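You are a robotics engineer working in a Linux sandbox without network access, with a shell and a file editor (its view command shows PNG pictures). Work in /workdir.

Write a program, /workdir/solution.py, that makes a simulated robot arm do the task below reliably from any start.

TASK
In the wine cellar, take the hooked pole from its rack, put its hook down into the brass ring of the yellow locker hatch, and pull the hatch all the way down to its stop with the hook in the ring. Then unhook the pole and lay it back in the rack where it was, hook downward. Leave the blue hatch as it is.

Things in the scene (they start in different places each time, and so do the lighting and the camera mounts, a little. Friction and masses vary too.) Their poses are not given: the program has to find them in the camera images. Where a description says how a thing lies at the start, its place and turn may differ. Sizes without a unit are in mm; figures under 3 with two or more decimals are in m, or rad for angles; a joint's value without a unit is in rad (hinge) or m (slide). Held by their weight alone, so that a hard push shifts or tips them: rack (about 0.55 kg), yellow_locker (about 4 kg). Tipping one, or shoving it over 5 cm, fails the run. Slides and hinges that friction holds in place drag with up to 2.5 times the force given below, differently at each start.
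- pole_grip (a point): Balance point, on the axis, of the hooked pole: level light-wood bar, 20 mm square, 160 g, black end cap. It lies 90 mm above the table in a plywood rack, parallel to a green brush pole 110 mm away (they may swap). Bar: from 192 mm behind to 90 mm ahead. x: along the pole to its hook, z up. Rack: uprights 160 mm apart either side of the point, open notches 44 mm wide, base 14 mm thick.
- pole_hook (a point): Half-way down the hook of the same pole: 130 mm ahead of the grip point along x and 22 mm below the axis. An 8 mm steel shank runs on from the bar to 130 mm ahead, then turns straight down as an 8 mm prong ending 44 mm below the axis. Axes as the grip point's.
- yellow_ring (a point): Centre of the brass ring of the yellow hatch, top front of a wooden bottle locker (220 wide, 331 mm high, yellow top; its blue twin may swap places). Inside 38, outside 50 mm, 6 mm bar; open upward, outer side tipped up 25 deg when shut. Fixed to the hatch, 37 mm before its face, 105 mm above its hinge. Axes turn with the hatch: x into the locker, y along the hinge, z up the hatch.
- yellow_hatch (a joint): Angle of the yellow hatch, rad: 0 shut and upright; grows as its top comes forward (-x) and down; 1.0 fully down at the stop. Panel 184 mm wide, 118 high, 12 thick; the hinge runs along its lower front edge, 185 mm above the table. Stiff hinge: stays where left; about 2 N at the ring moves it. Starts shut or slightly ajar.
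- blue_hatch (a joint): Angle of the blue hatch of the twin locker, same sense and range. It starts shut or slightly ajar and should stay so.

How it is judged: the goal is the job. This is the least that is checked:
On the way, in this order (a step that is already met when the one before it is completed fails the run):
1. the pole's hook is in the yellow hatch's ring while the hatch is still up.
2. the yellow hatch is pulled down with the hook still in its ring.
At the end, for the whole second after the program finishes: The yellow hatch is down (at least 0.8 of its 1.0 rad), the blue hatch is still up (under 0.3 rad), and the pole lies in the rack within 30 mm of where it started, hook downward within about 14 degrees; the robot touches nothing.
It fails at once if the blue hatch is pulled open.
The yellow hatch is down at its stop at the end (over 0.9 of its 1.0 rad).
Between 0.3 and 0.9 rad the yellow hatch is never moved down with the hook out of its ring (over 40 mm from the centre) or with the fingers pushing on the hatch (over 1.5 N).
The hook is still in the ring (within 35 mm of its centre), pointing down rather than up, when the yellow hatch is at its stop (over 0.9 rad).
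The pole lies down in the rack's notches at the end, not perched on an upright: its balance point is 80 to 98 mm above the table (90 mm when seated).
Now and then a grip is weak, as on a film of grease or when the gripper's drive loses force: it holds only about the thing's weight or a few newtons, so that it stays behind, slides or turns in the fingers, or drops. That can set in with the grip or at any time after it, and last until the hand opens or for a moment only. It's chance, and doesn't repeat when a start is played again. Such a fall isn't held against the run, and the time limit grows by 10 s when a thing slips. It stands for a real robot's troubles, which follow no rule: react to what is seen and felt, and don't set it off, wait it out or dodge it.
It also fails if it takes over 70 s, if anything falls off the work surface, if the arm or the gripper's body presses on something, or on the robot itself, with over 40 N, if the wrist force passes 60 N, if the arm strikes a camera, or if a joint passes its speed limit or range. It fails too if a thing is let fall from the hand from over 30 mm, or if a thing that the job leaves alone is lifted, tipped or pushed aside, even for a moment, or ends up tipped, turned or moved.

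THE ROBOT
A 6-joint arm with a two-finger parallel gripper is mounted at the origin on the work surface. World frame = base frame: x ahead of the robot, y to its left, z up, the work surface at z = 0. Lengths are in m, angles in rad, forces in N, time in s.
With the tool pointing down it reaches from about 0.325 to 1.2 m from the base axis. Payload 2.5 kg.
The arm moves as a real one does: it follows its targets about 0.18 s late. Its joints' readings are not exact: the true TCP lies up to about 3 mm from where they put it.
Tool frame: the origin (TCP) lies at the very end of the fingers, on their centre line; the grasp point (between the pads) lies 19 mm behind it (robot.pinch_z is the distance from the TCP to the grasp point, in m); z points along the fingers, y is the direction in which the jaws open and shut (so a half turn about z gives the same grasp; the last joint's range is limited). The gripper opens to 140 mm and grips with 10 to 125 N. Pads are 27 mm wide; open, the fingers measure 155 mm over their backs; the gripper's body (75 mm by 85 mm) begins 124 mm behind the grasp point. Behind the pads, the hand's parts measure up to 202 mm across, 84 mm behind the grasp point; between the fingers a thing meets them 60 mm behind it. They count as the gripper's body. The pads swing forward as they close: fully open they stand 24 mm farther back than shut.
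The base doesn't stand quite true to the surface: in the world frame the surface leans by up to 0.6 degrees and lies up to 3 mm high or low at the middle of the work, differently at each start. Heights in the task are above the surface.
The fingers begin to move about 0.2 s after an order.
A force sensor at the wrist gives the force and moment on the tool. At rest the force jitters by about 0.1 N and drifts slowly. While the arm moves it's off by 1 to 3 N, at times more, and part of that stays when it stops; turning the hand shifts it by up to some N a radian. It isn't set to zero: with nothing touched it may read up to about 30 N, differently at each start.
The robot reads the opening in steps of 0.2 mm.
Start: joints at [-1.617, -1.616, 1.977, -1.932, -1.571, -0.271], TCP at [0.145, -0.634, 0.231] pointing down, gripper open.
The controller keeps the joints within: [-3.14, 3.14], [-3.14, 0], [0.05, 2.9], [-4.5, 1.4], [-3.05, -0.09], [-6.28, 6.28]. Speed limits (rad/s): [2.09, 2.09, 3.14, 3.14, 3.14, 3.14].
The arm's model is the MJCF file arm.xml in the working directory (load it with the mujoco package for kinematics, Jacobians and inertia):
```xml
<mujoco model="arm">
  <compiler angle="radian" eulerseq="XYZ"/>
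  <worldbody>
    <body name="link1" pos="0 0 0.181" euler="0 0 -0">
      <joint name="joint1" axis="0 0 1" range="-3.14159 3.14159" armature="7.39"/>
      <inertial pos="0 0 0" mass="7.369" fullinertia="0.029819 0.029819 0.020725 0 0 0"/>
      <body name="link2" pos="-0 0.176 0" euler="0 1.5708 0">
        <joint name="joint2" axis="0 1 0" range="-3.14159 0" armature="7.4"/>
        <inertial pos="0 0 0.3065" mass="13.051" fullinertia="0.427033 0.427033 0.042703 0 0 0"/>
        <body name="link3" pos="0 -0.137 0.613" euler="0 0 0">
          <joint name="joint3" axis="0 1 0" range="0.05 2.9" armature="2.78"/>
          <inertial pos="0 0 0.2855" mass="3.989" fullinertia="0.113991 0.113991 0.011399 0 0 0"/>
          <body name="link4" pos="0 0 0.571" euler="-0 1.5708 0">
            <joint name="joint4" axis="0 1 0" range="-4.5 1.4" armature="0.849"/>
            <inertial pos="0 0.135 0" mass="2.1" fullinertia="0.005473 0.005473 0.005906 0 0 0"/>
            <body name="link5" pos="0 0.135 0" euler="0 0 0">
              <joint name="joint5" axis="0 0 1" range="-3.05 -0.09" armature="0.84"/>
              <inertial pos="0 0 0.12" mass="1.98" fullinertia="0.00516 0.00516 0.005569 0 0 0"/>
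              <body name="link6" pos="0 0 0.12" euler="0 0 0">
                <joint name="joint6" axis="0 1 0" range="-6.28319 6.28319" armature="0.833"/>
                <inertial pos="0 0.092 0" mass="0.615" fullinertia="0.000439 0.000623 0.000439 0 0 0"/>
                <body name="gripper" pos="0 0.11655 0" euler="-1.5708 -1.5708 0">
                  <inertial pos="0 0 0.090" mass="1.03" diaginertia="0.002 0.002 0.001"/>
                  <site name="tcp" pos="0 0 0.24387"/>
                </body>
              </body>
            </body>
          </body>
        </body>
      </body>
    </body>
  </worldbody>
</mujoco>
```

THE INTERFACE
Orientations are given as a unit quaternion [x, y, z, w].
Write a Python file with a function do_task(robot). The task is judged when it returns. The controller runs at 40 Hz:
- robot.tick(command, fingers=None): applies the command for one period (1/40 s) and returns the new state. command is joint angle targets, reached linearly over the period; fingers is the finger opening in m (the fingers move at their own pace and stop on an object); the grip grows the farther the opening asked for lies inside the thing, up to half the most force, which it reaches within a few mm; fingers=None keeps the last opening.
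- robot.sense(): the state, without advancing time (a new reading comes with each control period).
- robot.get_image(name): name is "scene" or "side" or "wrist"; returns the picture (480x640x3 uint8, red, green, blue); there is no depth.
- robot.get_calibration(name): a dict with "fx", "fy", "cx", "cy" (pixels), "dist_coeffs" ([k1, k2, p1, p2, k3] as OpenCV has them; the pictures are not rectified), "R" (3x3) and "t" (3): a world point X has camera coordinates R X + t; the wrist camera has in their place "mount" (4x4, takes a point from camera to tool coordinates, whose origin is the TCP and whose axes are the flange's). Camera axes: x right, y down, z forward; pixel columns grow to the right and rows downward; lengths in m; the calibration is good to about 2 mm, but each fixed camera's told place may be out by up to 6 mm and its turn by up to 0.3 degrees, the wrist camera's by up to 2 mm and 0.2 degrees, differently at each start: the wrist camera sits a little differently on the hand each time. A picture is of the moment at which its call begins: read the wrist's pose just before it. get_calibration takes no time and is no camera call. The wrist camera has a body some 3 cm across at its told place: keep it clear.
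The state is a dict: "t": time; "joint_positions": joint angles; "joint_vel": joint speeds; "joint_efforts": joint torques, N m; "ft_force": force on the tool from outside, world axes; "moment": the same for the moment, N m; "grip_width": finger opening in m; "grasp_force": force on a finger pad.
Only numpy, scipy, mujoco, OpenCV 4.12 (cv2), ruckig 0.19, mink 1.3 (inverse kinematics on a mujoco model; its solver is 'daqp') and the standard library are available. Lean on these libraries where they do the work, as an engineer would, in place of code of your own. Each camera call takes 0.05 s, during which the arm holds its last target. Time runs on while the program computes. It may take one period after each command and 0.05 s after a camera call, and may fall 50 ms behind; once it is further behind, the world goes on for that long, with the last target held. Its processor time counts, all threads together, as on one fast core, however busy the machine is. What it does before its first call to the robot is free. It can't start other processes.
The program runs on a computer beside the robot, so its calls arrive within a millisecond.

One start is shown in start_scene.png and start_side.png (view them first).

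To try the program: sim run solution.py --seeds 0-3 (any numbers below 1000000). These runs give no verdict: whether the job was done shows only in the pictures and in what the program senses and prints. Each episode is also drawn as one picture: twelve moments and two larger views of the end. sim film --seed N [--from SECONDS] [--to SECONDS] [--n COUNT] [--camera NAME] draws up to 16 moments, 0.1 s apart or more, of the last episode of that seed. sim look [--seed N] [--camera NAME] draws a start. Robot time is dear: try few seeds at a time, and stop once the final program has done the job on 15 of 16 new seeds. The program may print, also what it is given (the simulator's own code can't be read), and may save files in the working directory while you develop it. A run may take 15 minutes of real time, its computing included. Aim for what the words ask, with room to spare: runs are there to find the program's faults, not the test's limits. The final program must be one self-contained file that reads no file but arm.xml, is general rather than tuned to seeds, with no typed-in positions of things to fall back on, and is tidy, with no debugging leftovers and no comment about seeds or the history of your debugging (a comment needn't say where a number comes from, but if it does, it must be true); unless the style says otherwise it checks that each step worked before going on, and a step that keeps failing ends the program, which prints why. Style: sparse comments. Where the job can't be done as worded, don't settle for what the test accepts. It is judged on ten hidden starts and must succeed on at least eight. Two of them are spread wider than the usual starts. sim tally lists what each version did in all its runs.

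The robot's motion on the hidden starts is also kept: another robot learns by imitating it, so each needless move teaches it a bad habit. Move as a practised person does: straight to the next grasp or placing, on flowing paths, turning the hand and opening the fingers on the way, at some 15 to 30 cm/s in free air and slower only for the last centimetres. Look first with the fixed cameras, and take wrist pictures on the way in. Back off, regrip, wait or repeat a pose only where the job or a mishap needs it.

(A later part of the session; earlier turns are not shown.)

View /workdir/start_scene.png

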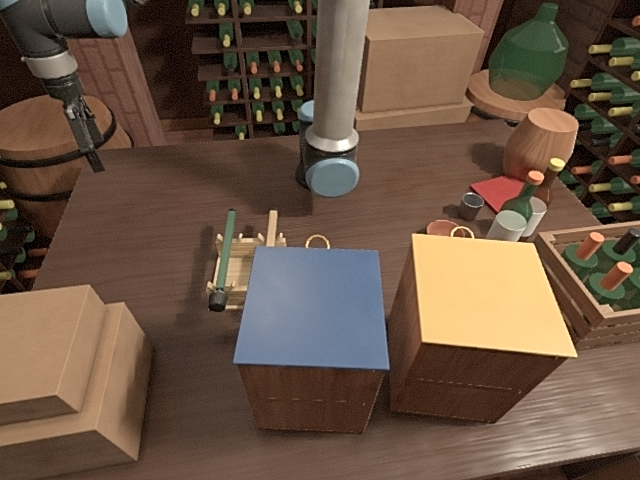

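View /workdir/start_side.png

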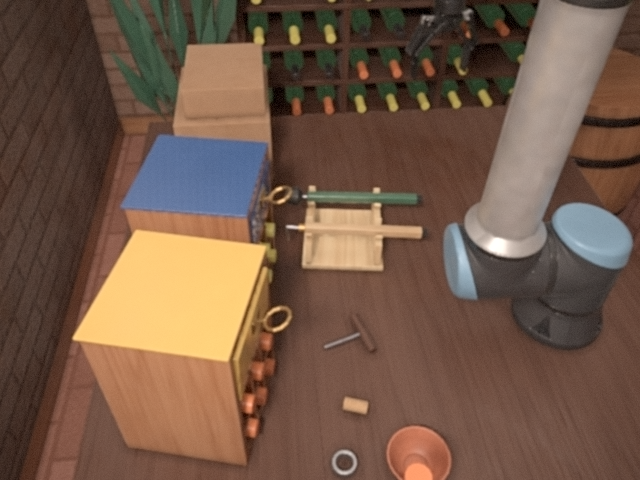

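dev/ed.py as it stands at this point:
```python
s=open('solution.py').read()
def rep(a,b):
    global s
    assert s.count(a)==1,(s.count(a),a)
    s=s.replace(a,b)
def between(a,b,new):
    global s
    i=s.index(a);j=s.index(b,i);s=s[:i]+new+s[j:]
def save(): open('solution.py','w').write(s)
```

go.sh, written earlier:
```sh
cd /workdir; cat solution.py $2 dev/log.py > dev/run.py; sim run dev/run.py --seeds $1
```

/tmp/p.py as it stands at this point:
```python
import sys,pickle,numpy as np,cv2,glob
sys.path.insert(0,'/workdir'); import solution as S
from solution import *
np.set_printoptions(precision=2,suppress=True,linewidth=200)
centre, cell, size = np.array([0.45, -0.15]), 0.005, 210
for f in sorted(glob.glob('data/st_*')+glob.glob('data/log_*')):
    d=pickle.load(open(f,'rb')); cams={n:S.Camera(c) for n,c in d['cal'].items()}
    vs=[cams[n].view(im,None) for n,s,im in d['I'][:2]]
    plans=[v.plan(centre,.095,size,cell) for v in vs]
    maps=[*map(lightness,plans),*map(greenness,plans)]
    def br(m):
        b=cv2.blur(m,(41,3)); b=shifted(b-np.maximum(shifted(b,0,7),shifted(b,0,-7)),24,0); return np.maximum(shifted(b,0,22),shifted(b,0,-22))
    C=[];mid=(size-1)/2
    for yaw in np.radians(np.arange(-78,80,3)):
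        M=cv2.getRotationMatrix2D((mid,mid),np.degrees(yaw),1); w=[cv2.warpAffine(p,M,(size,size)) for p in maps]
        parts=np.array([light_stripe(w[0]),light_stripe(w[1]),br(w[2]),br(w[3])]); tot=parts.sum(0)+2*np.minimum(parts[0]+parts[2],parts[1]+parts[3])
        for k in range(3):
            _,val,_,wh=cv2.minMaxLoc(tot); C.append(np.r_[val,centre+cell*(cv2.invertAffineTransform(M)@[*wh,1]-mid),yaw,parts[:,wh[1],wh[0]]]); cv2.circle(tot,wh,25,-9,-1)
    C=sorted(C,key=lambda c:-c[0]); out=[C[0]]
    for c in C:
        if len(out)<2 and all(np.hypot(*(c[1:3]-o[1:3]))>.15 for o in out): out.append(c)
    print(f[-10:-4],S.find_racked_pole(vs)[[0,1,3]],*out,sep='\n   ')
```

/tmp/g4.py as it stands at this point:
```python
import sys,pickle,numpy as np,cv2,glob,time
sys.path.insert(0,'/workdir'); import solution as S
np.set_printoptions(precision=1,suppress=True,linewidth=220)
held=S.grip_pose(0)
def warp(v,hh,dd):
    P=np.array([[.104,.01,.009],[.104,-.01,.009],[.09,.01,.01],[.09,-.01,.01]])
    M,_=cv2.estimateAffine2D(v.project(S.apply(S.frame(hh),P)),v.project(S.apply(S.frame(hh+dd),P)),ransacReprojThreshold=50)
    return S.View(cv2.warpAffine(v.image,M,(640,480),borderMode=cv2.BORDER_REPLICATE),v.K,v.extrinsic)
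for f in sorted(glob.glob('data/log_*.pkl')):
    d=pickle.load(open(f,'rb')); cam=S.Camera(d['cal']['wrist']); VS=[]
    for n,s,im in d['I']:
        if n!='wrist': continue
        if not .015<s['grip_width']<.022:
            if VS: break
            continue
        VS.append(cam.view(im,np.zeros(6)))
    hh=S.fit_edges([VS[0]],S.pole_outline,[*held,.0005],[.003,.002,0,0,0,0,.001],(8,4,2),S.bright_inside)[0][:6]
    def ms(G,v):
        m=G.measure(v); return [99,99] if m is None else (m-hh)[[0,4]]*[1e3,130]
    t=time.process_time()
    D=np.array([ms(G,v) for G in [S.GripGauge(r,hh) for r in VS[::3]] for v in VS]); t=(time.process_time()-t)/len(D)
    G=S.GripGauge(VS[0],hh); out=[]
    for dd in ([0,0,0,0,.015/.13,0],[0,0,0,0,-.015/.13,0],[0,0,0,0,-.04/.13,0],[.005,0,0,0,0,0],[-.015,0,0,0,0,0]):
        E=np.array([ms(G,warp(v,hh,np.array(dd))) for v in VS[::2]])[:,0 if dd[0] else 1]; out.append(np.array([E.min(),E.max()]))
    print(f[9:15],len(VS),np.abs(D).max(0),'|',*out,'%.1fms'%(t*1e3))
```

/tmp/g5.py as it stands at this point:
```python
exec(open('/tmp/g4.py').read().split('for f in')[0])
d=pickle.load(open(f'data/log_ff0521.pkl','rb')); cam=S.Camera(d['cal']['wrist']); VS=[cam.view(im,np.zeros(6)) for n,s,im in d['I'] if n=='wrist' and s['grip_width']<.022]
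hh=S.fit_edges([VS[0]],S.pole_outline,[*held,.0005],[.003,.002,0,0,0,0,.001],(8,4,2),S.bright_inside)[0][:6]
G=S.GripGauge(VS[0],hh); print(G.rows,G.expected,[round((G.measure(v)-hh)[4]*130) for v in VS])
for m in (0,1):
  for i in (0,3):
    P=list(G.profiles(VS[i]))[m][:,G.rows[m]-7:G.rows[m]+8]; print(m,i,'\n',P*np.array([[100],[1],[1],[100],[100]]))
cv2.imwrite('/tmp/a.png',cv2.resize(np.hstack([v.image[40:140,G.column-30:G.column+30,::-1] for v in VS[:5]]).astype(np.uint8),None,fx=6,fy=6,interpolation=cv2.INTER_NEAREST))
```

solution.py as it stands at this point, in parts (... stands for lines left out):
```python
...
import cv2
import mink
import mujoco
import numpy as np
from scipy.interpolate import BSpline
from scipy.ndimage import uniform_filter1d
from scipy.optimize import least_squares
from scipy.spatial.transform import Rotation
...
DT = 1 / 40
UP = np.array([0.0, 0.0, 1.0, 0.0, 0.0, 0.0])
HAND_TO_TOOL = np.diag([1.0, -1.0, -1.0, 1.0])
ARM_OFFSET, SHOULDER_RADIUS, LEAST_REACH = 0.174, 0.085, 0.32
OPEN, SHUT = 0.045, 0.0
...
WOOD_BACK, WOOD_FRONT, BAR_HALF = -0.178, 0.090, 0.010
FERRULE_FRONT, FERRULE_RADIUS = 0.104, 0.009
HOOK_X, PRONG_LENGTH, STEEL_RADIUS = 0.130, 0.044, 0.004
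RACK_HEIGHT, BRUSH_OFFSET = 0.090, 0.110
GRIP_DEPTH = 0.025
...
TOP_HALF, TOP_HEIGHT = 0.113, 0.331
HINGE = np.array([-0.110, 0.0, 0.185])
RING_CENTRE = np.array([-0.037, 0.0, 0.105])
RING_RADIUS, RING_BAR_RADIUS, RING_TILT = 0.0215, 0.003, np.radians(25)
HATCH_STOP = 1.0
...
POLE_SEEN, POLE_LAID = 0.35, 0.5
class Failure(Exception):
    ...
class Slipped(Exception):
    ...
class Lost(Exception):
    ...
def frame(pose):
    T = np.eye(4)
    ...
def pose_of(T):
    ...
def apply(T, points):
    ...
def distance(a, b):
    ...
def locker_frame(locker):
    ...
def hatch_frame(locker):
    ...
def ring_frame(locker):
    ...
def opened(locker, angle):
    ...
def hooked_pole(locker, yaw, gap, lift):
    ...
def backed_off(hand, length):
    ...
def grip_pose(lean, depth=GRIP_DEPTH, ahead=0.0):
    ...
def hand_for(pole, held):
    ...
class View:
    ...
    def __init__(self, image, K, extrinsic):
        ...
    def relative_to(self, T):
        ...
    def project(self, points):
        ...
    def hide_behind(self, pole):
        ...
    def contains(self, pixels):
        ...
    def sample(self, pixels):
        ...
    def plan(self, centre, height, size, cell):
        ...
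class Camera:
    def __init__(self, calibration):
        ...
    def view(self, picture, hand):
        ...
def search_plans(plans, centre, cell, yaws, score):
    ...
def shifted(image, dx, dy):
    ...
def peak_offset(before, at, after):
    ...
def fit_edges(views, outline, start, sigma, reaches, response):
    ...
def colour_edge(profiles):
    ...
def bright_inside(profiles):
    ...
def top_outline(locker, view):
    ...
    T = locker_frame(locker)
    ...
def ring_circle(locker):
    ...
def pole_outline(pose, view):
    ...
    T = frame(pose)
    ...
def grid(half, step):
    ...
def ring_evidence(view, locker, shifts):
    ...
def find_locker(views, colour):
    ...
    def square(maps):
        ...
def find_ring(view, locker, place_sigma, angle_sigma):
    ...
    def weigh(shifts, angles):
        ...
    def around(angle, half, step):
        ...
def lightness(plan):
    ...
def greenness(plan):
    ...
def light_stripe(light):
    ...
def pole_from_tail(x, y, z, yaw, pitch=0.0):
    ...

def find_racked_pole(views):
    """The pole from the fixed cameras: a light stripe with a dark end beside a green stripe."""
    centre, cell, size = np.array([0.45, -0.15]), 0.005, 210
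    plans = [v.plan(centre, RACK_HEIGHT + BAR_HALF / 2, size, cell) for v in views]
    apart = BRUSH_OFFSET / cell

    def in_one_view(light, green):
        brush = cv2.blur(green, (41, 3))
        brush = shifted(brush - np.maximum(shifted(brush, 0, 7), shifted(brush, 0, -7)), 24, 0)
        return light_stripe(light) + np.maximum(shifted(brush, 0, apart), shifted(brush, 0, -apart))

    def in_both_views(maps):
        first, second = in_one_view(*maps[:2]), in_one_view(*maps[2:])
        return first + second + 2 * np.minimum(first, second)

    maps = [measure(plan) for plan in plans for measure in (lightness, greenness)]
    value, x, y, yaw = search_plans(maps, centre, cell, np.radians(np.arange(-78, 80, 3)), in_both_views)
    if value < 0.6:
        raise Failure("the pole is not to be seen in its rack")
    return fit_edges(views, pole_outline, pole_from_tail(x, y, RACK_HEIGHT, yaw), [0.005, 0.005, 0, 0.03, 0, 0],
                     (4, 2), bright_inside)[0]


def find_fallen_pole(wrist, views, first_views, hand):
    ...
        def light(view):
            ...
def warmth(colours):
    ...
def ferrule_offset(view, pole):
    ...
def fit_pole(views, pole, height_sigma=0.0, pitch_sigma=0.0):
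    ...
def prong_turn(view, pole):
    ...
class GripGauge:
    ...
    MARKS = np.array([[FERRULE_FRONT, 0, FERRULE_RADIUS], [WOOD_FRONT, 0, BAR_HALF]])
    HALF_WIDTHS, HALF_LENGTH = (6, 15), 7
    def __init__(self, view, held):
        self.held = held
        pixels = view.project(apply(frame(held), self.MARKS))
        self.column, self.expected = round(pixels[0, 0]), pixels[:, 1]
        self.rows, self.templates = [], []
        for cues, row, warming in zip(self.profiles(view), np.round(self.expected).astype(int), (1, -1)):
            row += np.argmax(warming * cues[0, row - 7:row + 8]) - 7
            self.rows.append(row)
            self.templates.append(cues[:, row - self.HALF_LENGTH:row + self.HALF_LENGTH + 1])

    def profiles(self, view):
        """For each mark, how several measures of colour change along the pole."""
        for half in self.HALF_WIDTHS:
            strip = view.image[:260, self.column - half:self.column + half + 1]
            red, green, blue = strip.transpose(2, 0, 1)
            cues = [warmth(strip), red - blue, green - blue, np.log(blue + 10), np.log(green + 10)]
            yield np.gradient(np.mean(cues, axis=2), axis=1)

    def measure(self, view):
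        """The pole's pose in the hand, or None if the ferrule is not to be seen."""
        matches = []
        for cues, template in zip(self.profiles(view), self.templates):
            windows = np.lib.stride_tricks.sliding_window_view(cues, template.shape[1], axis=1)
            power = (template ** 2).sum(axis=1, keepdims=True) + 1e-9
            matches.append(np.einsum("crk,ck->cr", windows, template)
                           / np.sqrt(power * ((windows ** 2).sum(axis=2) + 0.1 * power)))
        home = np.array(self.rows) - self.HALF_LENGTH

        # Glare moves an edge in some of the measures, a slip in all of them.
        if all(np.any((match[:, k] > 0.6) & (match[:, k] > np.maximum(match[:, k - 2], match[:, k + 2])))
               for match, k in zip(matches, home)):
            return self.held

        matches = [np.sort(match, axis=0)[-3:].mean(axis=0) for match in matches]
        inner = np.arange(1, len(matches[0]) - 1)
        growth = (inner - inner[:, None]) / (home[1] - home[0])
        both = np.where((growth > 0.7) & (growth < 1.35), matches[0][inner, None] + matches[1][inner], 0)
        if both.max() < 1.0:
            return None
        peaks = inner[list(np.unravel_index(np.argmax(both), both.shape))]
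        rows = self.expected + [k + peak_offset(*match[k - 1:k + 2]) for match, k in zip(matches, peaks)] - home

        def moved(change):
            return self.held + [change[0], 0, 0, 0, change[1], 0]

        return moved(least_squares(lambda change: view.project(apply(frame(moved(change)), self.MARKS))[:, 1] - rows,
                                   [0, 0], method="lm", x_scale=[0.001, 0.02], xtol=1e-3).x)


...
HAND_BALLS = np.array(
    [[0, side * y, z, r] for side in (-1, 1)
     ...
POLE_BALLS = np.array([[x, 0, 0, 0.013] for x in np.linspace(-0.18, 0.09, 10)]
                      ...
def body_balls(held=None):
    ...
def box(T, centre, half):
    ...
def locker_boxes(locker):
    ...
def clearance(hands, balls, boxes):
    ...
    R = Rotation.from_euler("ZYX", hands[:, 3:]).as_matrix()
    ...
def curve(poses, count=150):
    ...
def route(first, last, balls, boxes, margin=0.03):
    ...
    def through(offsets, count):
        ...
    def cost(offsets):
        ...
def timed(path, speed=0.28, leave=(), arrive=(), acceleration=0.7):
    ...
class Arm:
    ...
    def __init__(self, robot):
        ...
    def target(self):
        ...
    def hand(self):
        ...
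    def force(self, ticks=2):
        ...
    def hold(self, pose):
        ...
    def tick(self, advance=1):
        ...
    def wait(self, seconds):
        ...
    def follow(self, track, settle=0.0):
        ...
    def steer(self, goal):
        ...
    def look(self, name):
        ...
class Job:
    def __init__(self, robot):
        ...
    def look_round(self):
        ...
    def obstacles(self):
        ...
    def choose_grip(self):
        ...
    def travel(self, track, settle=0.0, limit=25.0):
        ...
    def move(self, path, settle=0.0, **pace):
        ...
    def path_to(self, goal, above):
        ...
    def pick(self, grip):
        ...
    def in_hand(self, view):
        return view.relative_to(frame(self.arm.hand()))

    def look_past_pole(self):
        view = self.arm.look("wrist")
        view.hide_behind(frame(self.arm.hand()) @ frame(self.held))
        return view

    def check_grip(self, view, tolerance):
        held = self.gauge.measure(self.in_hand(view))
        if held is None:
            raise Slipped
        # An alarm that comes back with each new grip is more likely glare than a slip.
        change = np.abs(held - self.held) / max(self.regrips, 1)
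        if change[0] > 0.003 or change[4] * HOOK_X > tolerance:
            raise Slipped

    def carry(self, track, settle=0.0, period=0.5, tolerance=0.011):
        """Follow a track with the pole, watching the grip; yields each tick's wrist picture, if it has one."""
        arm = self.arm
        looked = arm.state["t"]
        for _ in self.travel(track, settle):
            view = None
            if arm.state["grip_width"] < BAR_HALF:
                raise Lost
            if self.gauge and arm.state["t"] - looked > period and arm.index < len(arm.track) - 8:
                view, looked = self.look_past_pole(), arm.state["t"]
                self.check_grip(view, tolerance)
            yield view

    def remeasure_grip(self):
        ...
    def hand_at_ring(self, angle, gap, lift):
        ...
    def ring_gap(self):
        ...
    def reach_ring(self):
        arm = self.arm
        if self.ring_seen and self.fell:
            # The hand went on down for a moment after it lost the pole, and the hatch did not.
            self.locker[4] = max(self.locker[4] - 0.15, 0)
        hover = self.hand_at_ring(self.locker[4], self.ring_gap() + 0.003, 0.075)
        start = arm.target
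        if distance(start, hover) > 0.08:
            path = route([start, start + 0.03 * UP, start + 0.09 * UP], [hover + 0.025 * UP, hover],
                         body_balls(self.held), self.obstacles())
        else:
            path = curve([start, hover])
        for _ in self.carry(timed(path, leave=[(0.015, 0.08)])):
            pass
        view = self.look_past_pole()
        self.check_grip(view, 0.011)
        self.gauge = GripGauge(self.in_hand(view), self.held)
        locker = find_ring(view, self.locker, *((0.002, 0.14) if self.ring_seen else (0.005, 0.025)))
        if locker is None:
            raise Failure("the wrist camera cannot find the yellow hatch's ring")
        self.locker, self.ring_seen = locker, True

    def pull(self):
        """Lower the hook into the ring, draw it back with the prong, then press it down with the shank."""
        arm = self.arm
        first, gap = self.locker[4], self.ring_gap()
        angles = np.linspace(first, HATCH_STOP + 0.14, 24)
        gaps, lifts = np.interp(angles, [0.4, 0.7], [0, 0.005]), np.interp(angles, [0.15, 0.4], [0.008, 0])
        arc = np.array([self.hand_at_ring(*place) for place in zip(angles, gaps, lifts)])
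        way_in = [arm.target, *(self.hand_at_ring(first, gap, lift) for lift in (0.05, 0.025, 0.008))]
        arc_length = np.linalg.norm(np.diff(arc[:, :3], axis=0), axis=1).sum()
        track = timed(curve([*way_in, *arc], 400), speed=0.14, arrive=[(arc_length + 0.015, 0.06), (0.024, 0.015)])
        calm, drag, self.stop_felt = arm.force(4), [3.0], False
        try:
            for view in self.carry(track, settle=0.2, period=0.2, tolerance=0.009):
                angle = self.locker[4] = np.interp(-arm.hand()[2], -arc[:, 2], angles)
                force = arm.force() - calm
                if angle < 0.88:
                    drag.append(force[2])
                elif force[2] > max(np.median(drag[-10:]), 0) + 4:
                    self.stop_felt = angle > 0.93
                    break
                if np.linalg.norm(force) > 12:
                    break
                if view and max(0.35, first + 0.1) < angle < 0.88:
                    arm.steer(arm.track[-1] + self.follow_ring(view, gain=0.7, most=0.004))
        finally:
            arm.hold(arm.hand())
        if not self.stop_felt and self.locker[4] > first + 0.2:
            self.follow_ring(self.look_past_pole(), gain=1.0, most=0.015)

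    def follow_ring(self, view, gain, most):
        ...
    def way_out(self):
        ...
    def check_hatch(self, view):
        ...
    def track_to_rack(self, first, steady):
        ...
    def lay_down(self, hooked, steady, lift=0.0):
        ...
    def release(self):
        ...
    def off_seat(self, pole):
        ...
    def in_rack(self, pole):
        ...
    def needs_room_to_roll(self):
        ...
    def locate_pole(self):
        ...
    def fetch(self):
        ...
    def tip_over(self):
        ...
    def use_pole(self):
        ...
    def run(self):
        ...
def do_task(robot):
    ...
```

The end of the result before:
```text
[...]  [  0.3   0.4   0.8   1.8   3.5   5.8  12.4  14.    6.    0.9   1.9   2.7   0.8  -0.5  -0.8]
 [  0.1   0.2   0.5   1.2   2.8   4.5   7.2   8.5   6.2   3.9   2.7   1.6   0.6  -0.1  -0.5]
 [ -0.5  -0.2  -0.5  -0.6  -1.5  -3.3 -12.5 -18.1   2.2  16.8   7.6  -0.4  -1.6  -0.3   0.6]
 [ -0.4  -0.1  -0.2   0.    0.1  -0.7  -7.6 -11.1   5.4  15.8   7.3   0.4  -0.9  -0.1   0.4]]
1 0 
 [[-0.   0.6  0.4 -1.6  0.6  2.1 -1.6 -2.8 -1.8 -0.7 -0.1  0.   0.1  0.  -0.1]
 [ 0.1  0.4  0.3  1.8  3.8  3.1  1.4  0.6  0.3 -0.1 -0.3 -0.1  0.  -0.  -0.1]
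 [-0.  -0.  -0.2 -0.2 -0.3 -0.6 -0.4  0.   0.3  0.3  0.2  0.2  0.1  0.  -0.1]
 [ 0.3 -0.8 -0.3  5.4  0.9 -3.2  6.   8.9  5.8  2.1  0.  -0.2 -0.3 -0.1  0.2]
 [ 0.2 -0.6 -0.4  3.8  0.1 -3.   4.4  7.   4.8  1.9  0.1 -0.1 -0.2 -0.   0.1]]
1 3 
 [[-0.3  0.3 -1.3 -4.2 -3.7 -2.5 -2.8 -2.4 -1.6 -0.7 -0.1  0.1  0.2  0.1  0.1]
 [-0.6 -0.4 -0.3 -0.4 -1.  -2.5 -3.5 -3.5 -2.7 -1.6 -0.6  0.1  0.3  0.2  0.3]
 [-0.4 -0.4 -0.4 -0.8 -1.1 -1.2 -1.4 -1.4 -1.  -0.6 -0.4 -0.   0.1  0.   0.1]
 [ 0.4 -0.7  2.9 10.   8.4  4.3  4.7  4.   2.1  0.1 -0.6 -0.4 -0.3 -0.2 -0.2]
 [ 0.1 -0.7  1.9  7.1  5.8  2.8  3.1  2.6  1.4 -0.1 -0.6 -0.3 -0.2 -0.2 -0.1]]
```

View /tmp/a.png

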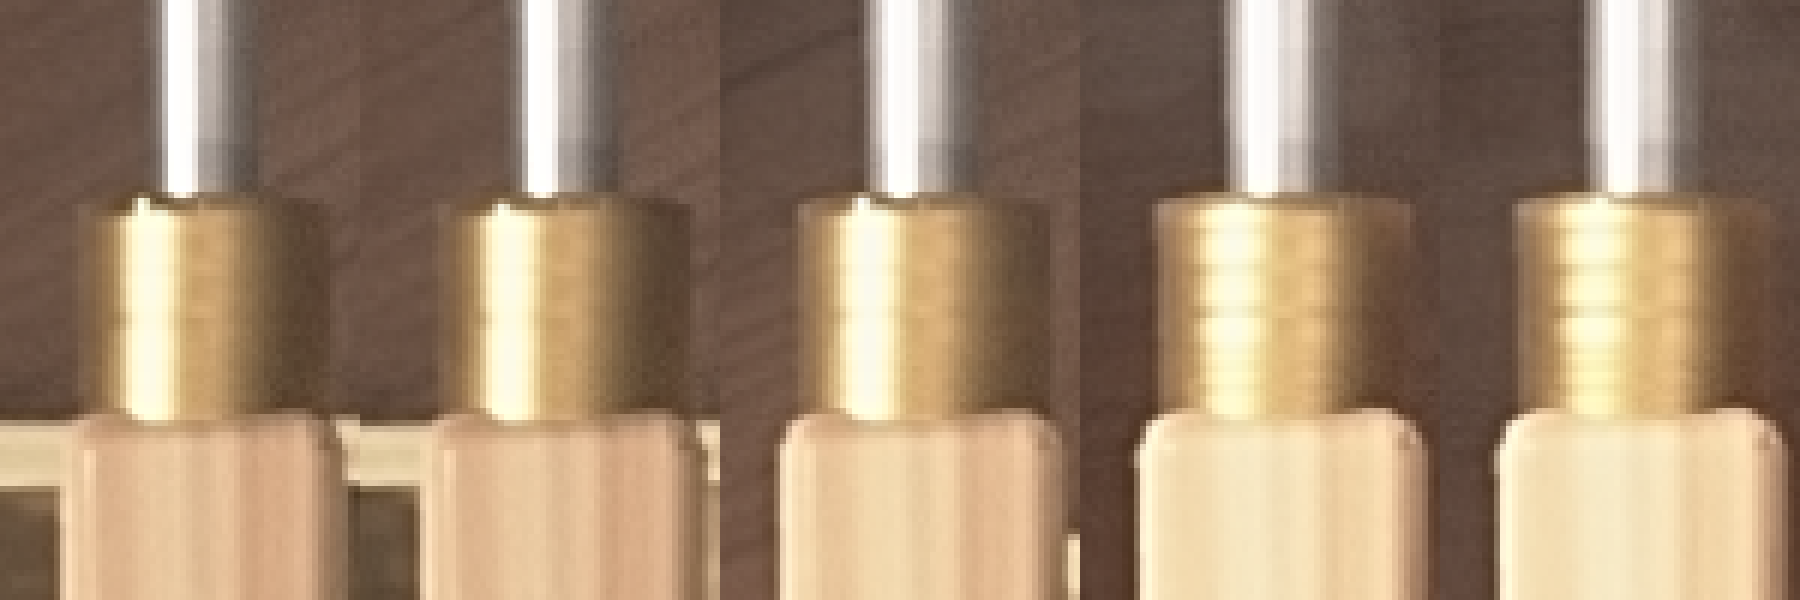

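```bash
cd /workdir; python - <<'E'
import sys; sys.path.insert(0,'dev')
import ed
from ed import rep,between
between('''    def in_one_view(light, green):''','''    maps = [measure''','''    def brush_beside(green):
        brush = cv2.blur(green, (41, 3))
        brush = shifted(brush - np.maximum(shifted(brush, 0, 7), shifted(brush, 0, -7)), 24, 0)
        return np.maximum(shifted(brush, 0, apart), shifted(brush, 0, -apart))

    def both_in_both_views(maps):
        cues = np.array([[light_stripe(light), brush_beside(green)] for light, green in (maps[:2], maps[2:])])
        by_view, by_pole = cues.sum(axis=1), cues.sum(axis=0)
        return by_view.sum(axis=0) + 2 * (by_view.min(axis=0) + by_pole.min(axis=0))

''')
rep("np.arange(-78, 80, 3)), in_both_views)","np.arange(-78, 80, 3)), both_in_both_views)")
rep('''    if value < 0.6:
        raise Failure("the pole is not to''','''    if value < 1.0:
        raise Failure("the pole is not to''')
between('''        # Glare moves an edge in some''','''        matches = [np.sort''','''        # Glare moves the front mark in some of the measures, a slip in all; the wood's bevel blurs the back one.
        before, at, after = matches[0][:, home[0] + np.array([-2, 0, 2])].T
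        if np.any((at > 0.6) & (at > np.maximum(before, after))) and matches[1][:, home[1] - 4:home[1] + 5].max() > 0.6:
            return self.held

''')
ed.save()
E
awk 'length>120{print FNR": "length}' solution.py; sed -i 's/parts\[1\]+parts\[3\])/parts[1]+parts[3])+2*np.minimum(parts[0]+parts[1],parts[2]+parts[3])/' /tmp/p.py; python /tmp/p.py | paste - - - - | cut -c1-170;  python /tmp/g4.py
```

```text
21054c	   [ 0.47 -0.15  0.6 ]	   [ 6.52  0.32 -0.25  0.58  0.67  0.64  0.59  0.44]	   [ 1.51 -0.07  0.09 -1.36  0.32  0.1   0.3   0.  ]
25225f	   [ 0.5  -0.24  0.07]	   [ 8.46  0.32 -0.25  0.05  0.63  0.63  0.81  1.  ]	   [ 3.4   0.33 -0.48  0.05 -0.03 -0.04  0.89  0.96]
42e124	   [ 0.43 -0.36  0.21]	   [ 6.48  0.25 -0.4   0.21  0.65  0.5   0.25  0.98]	   [ 2.08  0.2  -0.19  0.21 -0.03 -0.06  0.48  0.93]
42e3a7	   [ 0.52 -0.38  0.42]	   [ 7.88  0.35 -0.46  0.42  0.51  0.79  0.81  0.55]	   [ 2.36  0.26 -0.27  0.42  0.02 -0.09  0.75  0.67]
4bbb81	   [ 0.45 -0.4  -0.27]	   [ 5.86  0.27 -0.35 -0.26  0.7   0.79  0.01  0.97]	   [ 1.8   0.42 -0.41  0.1   0.25  0.31  0.    0.24]
86249a	   [ 0.41 -0.43 -0.22]	   [ 8.74  0.24 -0.38 -0.26  0.69  0.69  0.76  0.96]	   [ 3.19  0.28 -0.16 -0.31 -0.05  0.01  0.9   0.79]
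8f7ec0	   [ 0.39 -0.22  0.16]	   [ 6.34  0.21 -0.25  0.16  0.41  0.65  0.45  0.99]	   [ 2.23  0.22 -0.47  0.1  -0.03 -0.02  0.5   0.93]
be6b25	   [ 0.45 -0.44  0.15]	   [ 8.71  0.27 -0.47  0.16  0.63  0.67  0.86  0.98]	   [ 3.51  0.22 -0.25  0.16 -0.01  0.    0.86  0.98]
d404d8	   [ 0.43 -0.29 -0.62]	   [ 2.82  0.28 -0.18 -0.63  0.05  0.44  0.26  0.46]	   [ 1.42 -0.07  0.09 -1.2   0.01  0.23  0.24  0.  ]
d4ab72	   [ 0.36 -0.25 -0.  ]	   [ 5.71  0.18 -0.26  0.    0.59  0.53  0.54  0.38]	   [ 1.45  0.17 -0.48  0.   -0.07 -0.01  0.56  0.38]
d52b83	   [ 0.46 -0.24  0.44]	   [ 3.32  0.29 -0.32  0.42  0.09  0.6   0.17  0.54]	   [ 1.94 -0.06  0.12  0.63  0.25  0.46  0.15  0.  ]
e6d169	   [ 0.37 -0.28 -0.21]	   [ 8.03  0.19 -0.24 -0.21  0.56  0.68  0.79  0.84]	   [ 3.09  0.14 -0.45 -0.26 -0.02 -0.02  0.81  0.82]
ebb906	   [ 0.38 -0.33 -0.01]	   [ 6.93  0.2  -0.32 -0.1   0.63  0.52  0.48  0.77]	   [ 2.76  0.18 -0.11  0.    0.01 -0.03  0.67  0.81]
ff0521	   [ 0.35 -0.38 -0.47]	   [ 7.77  0.18 -0.3  -0.47  0.61  0.57  0.86  0.74]	   [ 2.96  0.07 -0.49 -0.47 -0.01 -0.03  0.86  0.75]
8cda6a	   [ 0.48 -0.36 -0.03]	   [ 3.67  0.3  -0.35 -0.05  0.15  0.51  0.32  0.41]	   [ 1.64 -0.07  0.09 -1.26  0.12  0.35  0.19  0.  ]
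21054c 24 [0. 0.] | [ 0.  15.8] [0. 0.] [-55.9 -42.2] [5.  5.2] [-15.1 -14.3] 0.5ms
25225f 4 [0. 0.] | [14.9 16.3] [0. 0.] [-43.1 -41.6] [5. 5.] [-15.1 -14.9] 0.5ms
42e124 24 [ 1.7 19.8] | [ 0.  15.9] [-37.1   0. ] [-81.1 -42.9] [5.  5.9] [-15.1 -12.5] 1.2ms
42e3a7 31 [0. 0.] | [14.1 17. ] [0. 0.] [-43.6 -37.1] [5.  5.2] [-15.  -14.8] 0.4ms
4bbb81 35 [0. 0.] | [13.5 17.7] [0. 0.] [-49.7 -42.1] [4.9 5.1] [-15.2 -14.8] 0.5ms
86249a 26 [0. 0.] | [13.  16.5] [0. 0.] [-48.5 -41.2] [5.  5.1] [-15.1 -14.6] 0.4ms
8f7ec0 24 [0. 0.] | [15.1 16.8] [0. 0.] [-44. -40.] [5.  5.1] [-15.2 -14.9] 0.5ms
be6b25 20 [23.4 86.1] | [-86.   16.1] [-85.1  51.2] [-81.8  42.8] [ 5.  27.7] [-15.5   9. ] 2.0ms
d404d8 27 [0. 0.] | [13.8 16.8] [0. 0.] [-41.3 -35.9] [5.  5.1] [-15.1 -14.8] 0.5ms
d4ab72 30 [0. 0.] | [13.8 15.7] [0. 0.] [-41.3 -38.6] [5.  5.1] [-15.1 -14.8] 0.5ms
d52b83 13 [0. 0.] | [15.8 17.6] [0. 0.] [-42.4 -37.9] [5.  5.1] [-15.2 -15. ] 0.5ms
e6d169 16 [0. 0.] | [14.4 24.8] [-5.  0.] [-41. -25.] [5.  5.2] [-15.6 -14.9] 0.5ms
ebb906 15 [0. 0.] | [11.7 15.3] [0. 0.] [-40.1 -35.6] [5.  5.1] [-15.1 -14.7] 0.5ms
ff0521 10 [0. 0.] | [15.3 30.5] [0. 0.] [-40.7 -15.2] [5.  6.8] [-15.2 -14.4] 0.5ms
```

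```bash
cd /workdir; python - <<'E'
import sys; sys.path.insert(0,'dev')
import ed
from ed import rep,between
between('''    def measure(self, view):''','''        inner = np.arange(1, len(matches[0]) - 1)''','''    def matches(self, view):
        """For each mark and measure, how well the first picture fits at each row."""
        for cues, template in zip(self.profiles(view), self.templates):
            windows = np.lib.stride_tricks.sliding_window_view(cues, template.shape[1], axis=1)
            power = (template ** 2).sum(axis=1, keepdims=True) + 1e-9
            yield (np.einsum("crk,ck->cr", windows, template)
                   / np.sqrt(power * ((windows ** 2).sum(axis=2) + 0.1 * power)))

    def unmoved(self, view, same_light):
        """Glare moves a mark in some of the measures, a slip in all. New light also moves the wood's bevelled end."""
        for match, row, play in zip(self.matches(view), self.home, (0, 0 if same_light else 3)):
            at = match[:, row - play:row + play + 1].max(axis=1)
            if not np.any((at > 0.6) & (at > match[:, [row - play - 2, row + play + 2]].max(axis=1))):
                return False
        return True

    def measure(self, view):
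        """The pole's pose in the hand, or None if the ferrule is not to be seen."""
        matches, home = [np.sort(match, axis=0)[-3:].mean(axis=0) for match in self.matches(view)], self.home
''')
rep("self.rows, self.templates = [], []","self.home, self.templates = [], []")
rep("self.rows.append(row)","self.home.append(row - self.HALF_LENGTH)")
between('''    def check_grip(self, view, tolerance):''','''        looked = arm.state["t"]''','''    def check_grip(self, view, pulling=False):
        view = self.in_hand(view)
        if self.gauge.unmoved(view, same_light=pulling):
            return
        held = self.gauge.measure(view)
        if held is None:
            raise Slipped
        # An alarm that comes back with each new grip is more likely glare than a slip.
        change = np.abs(held - self.held) / max(self.regrips, 1)
        if change[0] > 0.003 or change[4] * HOOK_X > 0.01:
            raise Slipped

    def carry(self, track, settle=0.0, pulling=False):
        """Follow a track with the pole, watching the grip; yields each tick's wrist picture, if it has one."""
        arm = self.arm
        period = 0.2 if pulling else 0.5
''')
rep("self.check_grip(view, tolerance)","self.check_grip(view, pulling)")
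rep("self.check_grip(view, 0.011)","self.check_grip(view)")
rep("period=0.2, tolerance=0.009","pulling=True")
ed.save()
E
awk 'length>120{print FNR": "length}' solution.py
for mode in False True; do sed "s/m=G.measure(v); return/m=hh if G.unmoved(v,$mode) else G.measure(v); return/" /tmp/g4.py > /tmp/g6.py; python /tmp/g6.py | cut -c1-90; echo; done; sim run solution.py --seeds 304,310 2>&1 | cut -c1-200
```

```text
21054c 24 [0. 0.] | [ 0.  15.8] [0. 0.] [-55.9 -42.2] [5.  5.2] [-15.1 -14.3] 0.5ms
25225f 4 [0. 0.] | [14.9 16.3] [0. 0.] [-43.1 -41.6] [5. 5.] [-15.1 -14.9] 0.6ms
42e124 24 [ 1.7 19.8] | [ 0.  15.9] [-37.1   0. ] [-81.1 -42.9] [5.  5.9] [-15.1 -12.5] 1.
42e3a7 31 [0. 0.] | [14.1 17. ] [0. 0.] [-43.6 -37.1] [5.  5.2] [-15.  -14.8] 0.5ms
4bbb81 35 [0. 0.] | [13.5 17.7] [0. 0.] [-49.7 -42.1] [4.9 5.1] [-15.2 -14.8] 0.8ms
86249a 26 [0. 0.] | [13.  16.5] [0. 0.] [-48.5 -41.2] [5.  5.1] [-15.1 -14.6] 0.5ms
8f7ec0 24 [0. 0.] | [15.1 16.8] [0. 0.] [-44. -40.] [5.  5.1] [-15.2 -14.9] 0.5ms
be6b25 20 [23.4 86.1] | [-86.   16.1] [-85.1  51.2] [-81.8  42.8] [ 5.  27.7] [-15.5   9. 
d404d8 27 [0. 0.] | [13.8 16.8] [0. 0.] [-41.3 -35.9] [5.  5.1] [-15.1 -14.8] 0.5ms
d4ab72 30 [0. 0.] | [13.8 15.7] [0. 0.] [-41.3 -38.6] [5.  5.1] [-15.1 -14.8] 0.5ms
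d52b83 13 [0. 0.] | [15.8 17.6] [0. 0.] [-42.4 -37.9] [5.  5.1] [-15.2 -15. ] 0.4ms
e6d169 16 [0. 0.] | [14.4 24.8] [-5.  0.] [-41. -25.] [5.  5.2] [-15.6 -14.9] 0.5ms
ebb906 15 [0. 0.] | [11.7 15.3] [0. 0.] [-40.1 -35.6] [5.  5.1] [-15.1 -14.7] 0.5ms
ff0521 10 [0. 0.] | [15.3 30.5] [0. 0.] [-40.7 -15.2] [5.  6.8] [-15.2 -14.4] 0.5ms

21054c 24 [0. 0.] | [ 0.  15.8] [-23.2 -15.3] [-55.9 -42.2] [5.  5.2] [-15.1 -14.3] 0.6ms
25225f 4 [0. 0.] | [14.9 16.3] [-16.5 -16.1] [-43.1 -41.6] [5. 5.] [-15.1 -14.9] 0.8ms
42e124 24 [ 1.7 19.8] | [ 0.  15.9] [-37.1 -15.5] [-81.1 -42.9] [5.  5.9] [-15.1 -12.5] 1.
42e3a7 31 [0. 0.] | [14.1 17. ] [-15.9 -12.4] [-43.6 -37.1] [5.  5.2] [-15.  -14.8] 0.5ms
4bbb81 35 [0. 0.] | [13.5 17.7] [-19.7 -14.8] [-49.7 -42.1] [4.9 5.1] [-15.2 -14.8] 0.5ms
86249a 26 [0. 0.] | [13.  16.5] [-19.5 -14.9] [-48.5 -41.2] [5.  5.1] [-15.1 -14.6] 0.5ms
8f7ec0 24 [0. 0.] | [15.1 16.8] [-17.  -14.2] [-44. -40.] [5.  5.1] [-15.2 -14.9] 0.7ms
be6b25 20 [23.4 86.1] | [-86.   16.1] [-85.1  51.2] [-81.8  42.8] [ 5.  27.7] [-15.5   9. 
d404d8 27 [0. 0.] | [13.8 16.8] [-15.8 -12. ] [-41.3 -35.9] [5.  5.1] [-15.1 -14.8] 0.5ms
d4ab72 30 [0. 0.] | [13.8 15.7] [-16.  -13.8] [-41.3 -38.6] [5.  5.1] [-15.1 -14.8] 0.5ms
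d52b83 13 [0. 0.] | [15.8 17.6] [-15.8 -13. ] [-42.4 -37.9] [5.  5.1] [-15.2 -15. ] 2.8ms
e6d169 16 [0. 0.] | [14.4 24.8] [-14.3  -2.7] [-41. -25.] [5.  5.2] [-15.6 -14.9] 0.5ms
ebb906 15 [0. 0.] | [11.7 15.3] [-15.2   0. ] [-40.1 -35.6] [5.  5.1] [-15.1 -14.7] 0.6ms
ff0521 10 [ 1.5 18.5] | [15.3 30.5] [-14.8   0. ] [-40.7 -15.2] [5.  6.8] [-15.2 -14.4] 1.

seed 304: ran (16.51 s, 0.18 s of it while the program computed)
  peaks (forces smoothed over 0.04 s; joint_speed as a share of its limit): {'wrist_N': 17.5, 'joint_speed': 0.23}
  printed:
    Done: the yellow hatch is down and the pole is back in its rack.
seed 310: ran (15.77 s, 0.22 s of it while the program computed)
  peaks (forces smoothed over 0.04 s; joint_speed as a share of its limit): {'wrist_N': 9.19, 'joint_speed': 0.26}
  printed:
    Done: the yellow hatch is down and the pole is back in its rack.
seed 304 drawn, picture: /workdir/pics/film_94_304.png
seed 310 drawn, picture: /workdir/pics/film_94_310.png
2 run
```

```bash
cd /workdir; md5sum solution.py; for s in 400 402 404 406 408 410 412 414; do sim run solution.py --seeds $s-$((s+1)) 2>&1 | grep -v '^2 run\|printed:\|drawn' | sed 's/(forces smoothed.*limit)//' | cut -c1-200; done; echo "INJ={'42e124':(3.9,99,.0198),'86249a':(9.6,.4,.024)}" > dev/inj.py; bash dev/go.sh 0,5 dev/inj.py 2>&1 | cut -c1-200; sim tally | tail -4
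```

```text
85024041a1b9f6c6a91ca8ab5649f367  solution.py
seed 400: ran (17.3 s, 0.12 s of it while the program computed)
  peaks : {'wrist_N': 9.91, 'joint_speed': 0.42}
    Done: the yellow hatch is down and the pole is back in its rack.
seed 401: ran (15.47 s, 0.12 s of it while the program computed)
  peaks : {'wrist_N': 9.65, 'joint_speed': 0.24}
    Done: the yellow hatch is down and the pole is back in its rack.
seed 402: ran (16.73 s, 0.21 s of it while the program computed)
  peaks : {'wrist_N': 11.75, 'joint_speed': 0.41}
    Done: the yellow hatch is down and the pole is back in its rack.
seed 403: ran (16.22 s, 0.3 s of it while the program computed)
  peaks : {'wrist_N': 8.7, 'joint_speed': 0.28}
    Done: the yellow hatch is down and the pole is back in its rack.
seed 404: ran (14.62 s, 0.17 s of it while the program computed)
  peaks : {'wrist_N': 9.92, 'joint_speed': 0.3}
    Done: the yellow hatch is down and the pole is back in its rack.
seed 405: ran (17.52 s, 0.1 s of it while the program computed)
  peaks : {'wrist_N': 8.33, 'joint_speed': 0.4}
    Done: the yellow hatch is down and the pole is back in its rack.
seed 406: ran (15.4 s, 0.17 s of it while the program computed)
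  peaks : {'wrist_N': 10.32, 'joint_speed': 0.28}
    Done: the yellow hatch is down and the pole is back in its rack.
seed 407: ran (15.55 s, 0.17 s of it while the program computed)
  peaks : {'wrist_N': 11.19, 'joint_speed': 0.28}
    Done: the yellow hatch is down and the pole is back in its rack.
seed 408: ran (15.97 s, 0.17 s of it while the program computed)
  peaks : {'wrist_N': 10.14, 'joint_speed': 0.26}
    Done: the yellow hatch is down and the pole is back in its rack.
seed 409: ran (14.98 s, 0.21 s of it while the program computed)
  peaks : {'wrist_N': 10.55, 'joint_speed': 0.23}
    Done: the yellow hatch is down and the pole is back in its rack.
seed 410: ran (14.82 s, 0.17 s of it while the program computed)
  peaks : {'wrist_N': 9.17, 'joint_speed': 0.21}
    Done: the yellow hatch is down and the pole is back in its rack.
seed 411: ran (16.41 s, 0.18 s of it while the program computed)
  peaks : {'wrist_N': 11.27, 'joint_speed': 0.29}
    Done: the yellow hatch is down and the pole is back in its rack.
seed 412: ran (14.98 s, 0.18 s of it while the program computed)
  peaks : {'wrist_N': 10.95, 'joint_speed': 0.24}
    Done: the yellow hatch is down and the pole is back in its rack.
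seed 413: ran (15.33 s, 0.18 s of it while the program computed)
  peaks : {'wrist_N': 10.75, 'joint_speed': 0.28}
    Done: the yellow hatch is down and the pole is back in its rack.
seed 414: ran (14.72 s, 0.17 s of it while the program computed)
  peaks : {'wrist_N': 10.59, 'joint_speed': 0.26}
    Done: the yellow hatch is down and the pole is back in its rack.
seed 415: ran (15.07 s, 0.33 s of it while the program computed)
  peaks : {'wrist_N': 11.91, 'joint_speed': 0.29}
    Done: the yellow hatch is down and the pole is back in its rack.
seed 0: ran (28.04 s, 0.24 s of it while the program computed)
  peaks (forces smoothed over 0.04 s; joint_speed as a share of its limit): {'wrist_N': 11.0, 'joint_speed': 0.35}
  printed:
    The pole slipped in the fingers: taking it back to the rack for a new grip.
    Done: the yellow hatch is down and the pole is back in its rack.
    log 42e124
seed 5: ran (31.42 s, 0.45 s of it while the program computed)
  peaks (forces smoothed over 0.04 s; joint_speed as a share of its limit): {'wrist_N': 10.71, 'joint_speed': 0.41}
  printed:
    The pole is out of the fingers: looking for it.
    The pole is not in its place: fetching it.
    The pole's hook does not hang down: rolling it over.
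    Done: the yellow hatch is down and the pole is back in its rack.
    log 86249a
seed 0 drawn, picture: /workdir/pics/film_112_0.png
seed 5 drawn, picture: /workdir/pics/film_112_5.png
2 run
version 22, dev/cap2.py: 1 runs, on seeds 310; peak wrist force 0 N, highest fall 0 mm, largest shift of a thing to be left alone 0 mm
version 23, dev/run.py: 1 runs, on seeds 304; peak wrist force 10 N, highest fall 0 mm, largest shift of a thing to be left alone 27 mm
version 24, solution.py as it stands: 18 runs, on seeds 304,310,400-415; peak wrist force 18 N, highest fall 0 mm, largest shift of a thing to be left alone 4 mm
version 25, dev/run.py: 2 runs, on seeds 0,5; peak wrist force 11 N, highest fall 153 mm, largest shift of a thing to be left alone 8 mm
```

```bash
cd /workdir; python - <<'E'
import cv2,glob,numpy as np
T=[]
for f in [glob.glob(f'pics/film_*_{s}.png')[0] for s in range(400,416)]+['pics/film_112_0.png','pics/film_112_5.png']:
    im=cv2.resize(cv2.imread(f)[675:],(666,250),interpolation=cv2.INTER_AREA); cv2.putText(im,f.split('_')[-1][:-4],(5,40),0,.9,(0,255,0),2); T.append(im)
cv2.imwrite('/tmp/a.png',np.vstack([np.hstack(T[i:i+3]) for i in range(0,18,3)]))
E
md5sum solution.py; grep -n "open(\|\.xml\|print(\|seed" solution.py; grep -n "^import\|^from" solution.py
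```

View /tmp/a.png

```text
85024041a1b9f6c6a91ca8ab5649f367  solution.py
605:        model = mujoco.MjModel.from_xml_path("arm.xml")
1042:                print("The pole slipped in the fingers: taking it back to the rack for a new grip.")
1049:            print("The hatch stopped short: hooking it again.")
1056:                    print("The pole is not in its place: fetching it.")
1060:                    print("The pole's hook does not hang down: rolling it over.")
1069:                print("The pole is out of the fingers: looking for it.")
1080:        print("Done: the yellow hatch is down and the pole is back in its rack.")
1082:        print(f"Stopped: {reason}.")
6:import cv2
7:import mink
8:import mujoco
9:import numpy as np
10:from scipy.interpolate import BSpline
11:from scipy.ndimage import uniform_filter1d
12:from scipy.optimize import least_squares
13:from scipy.spatial.transform import Rotation
```

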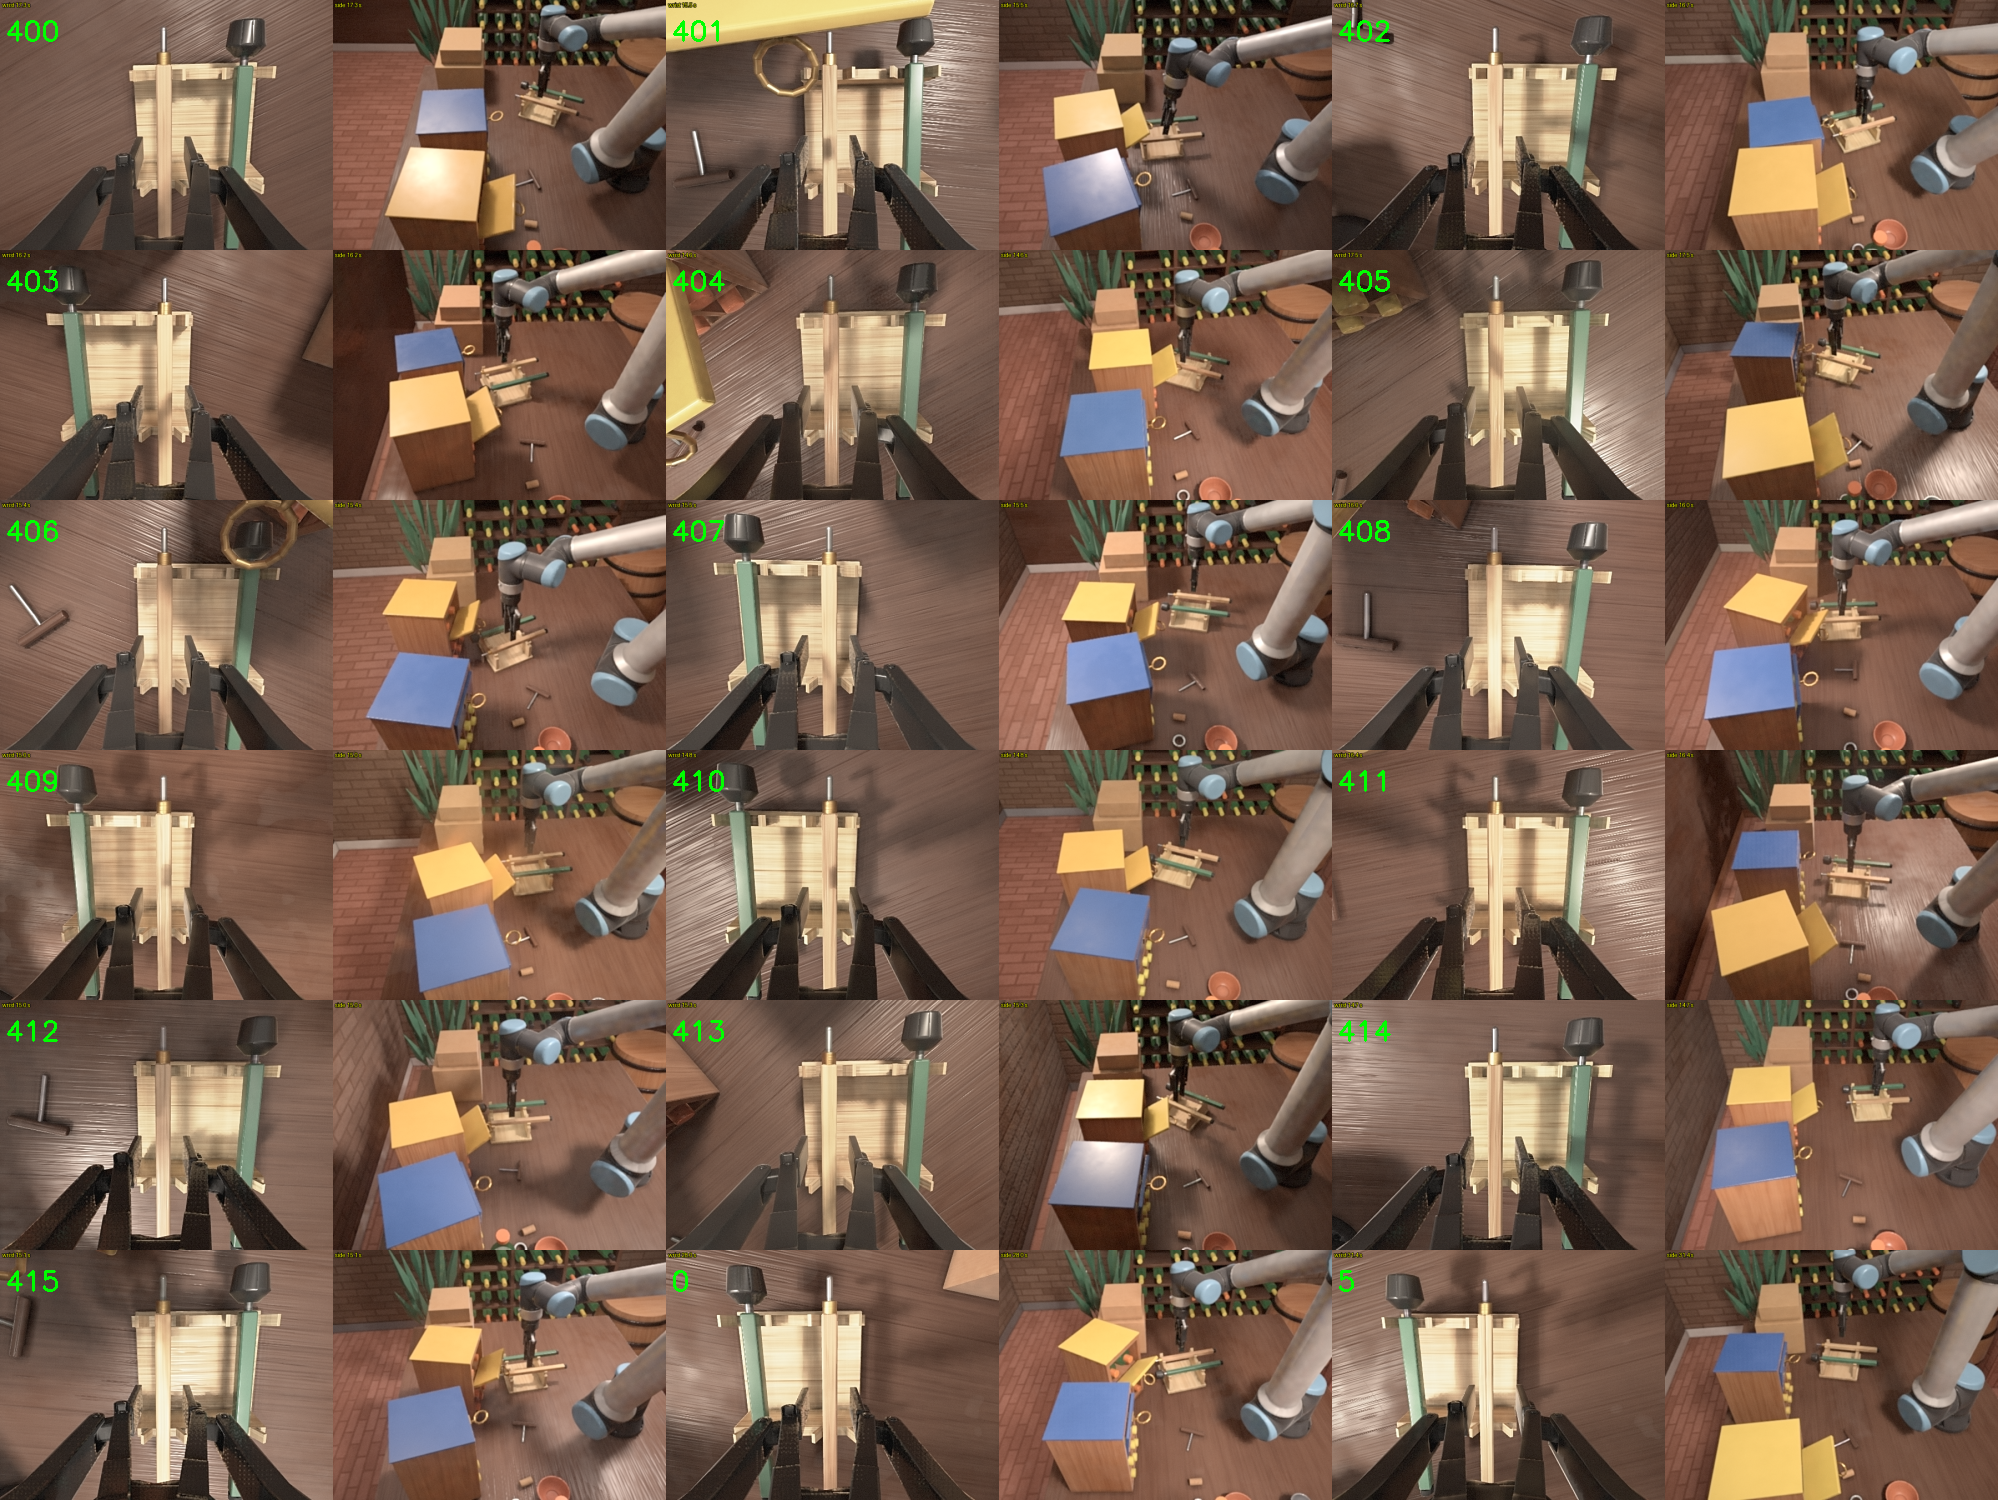

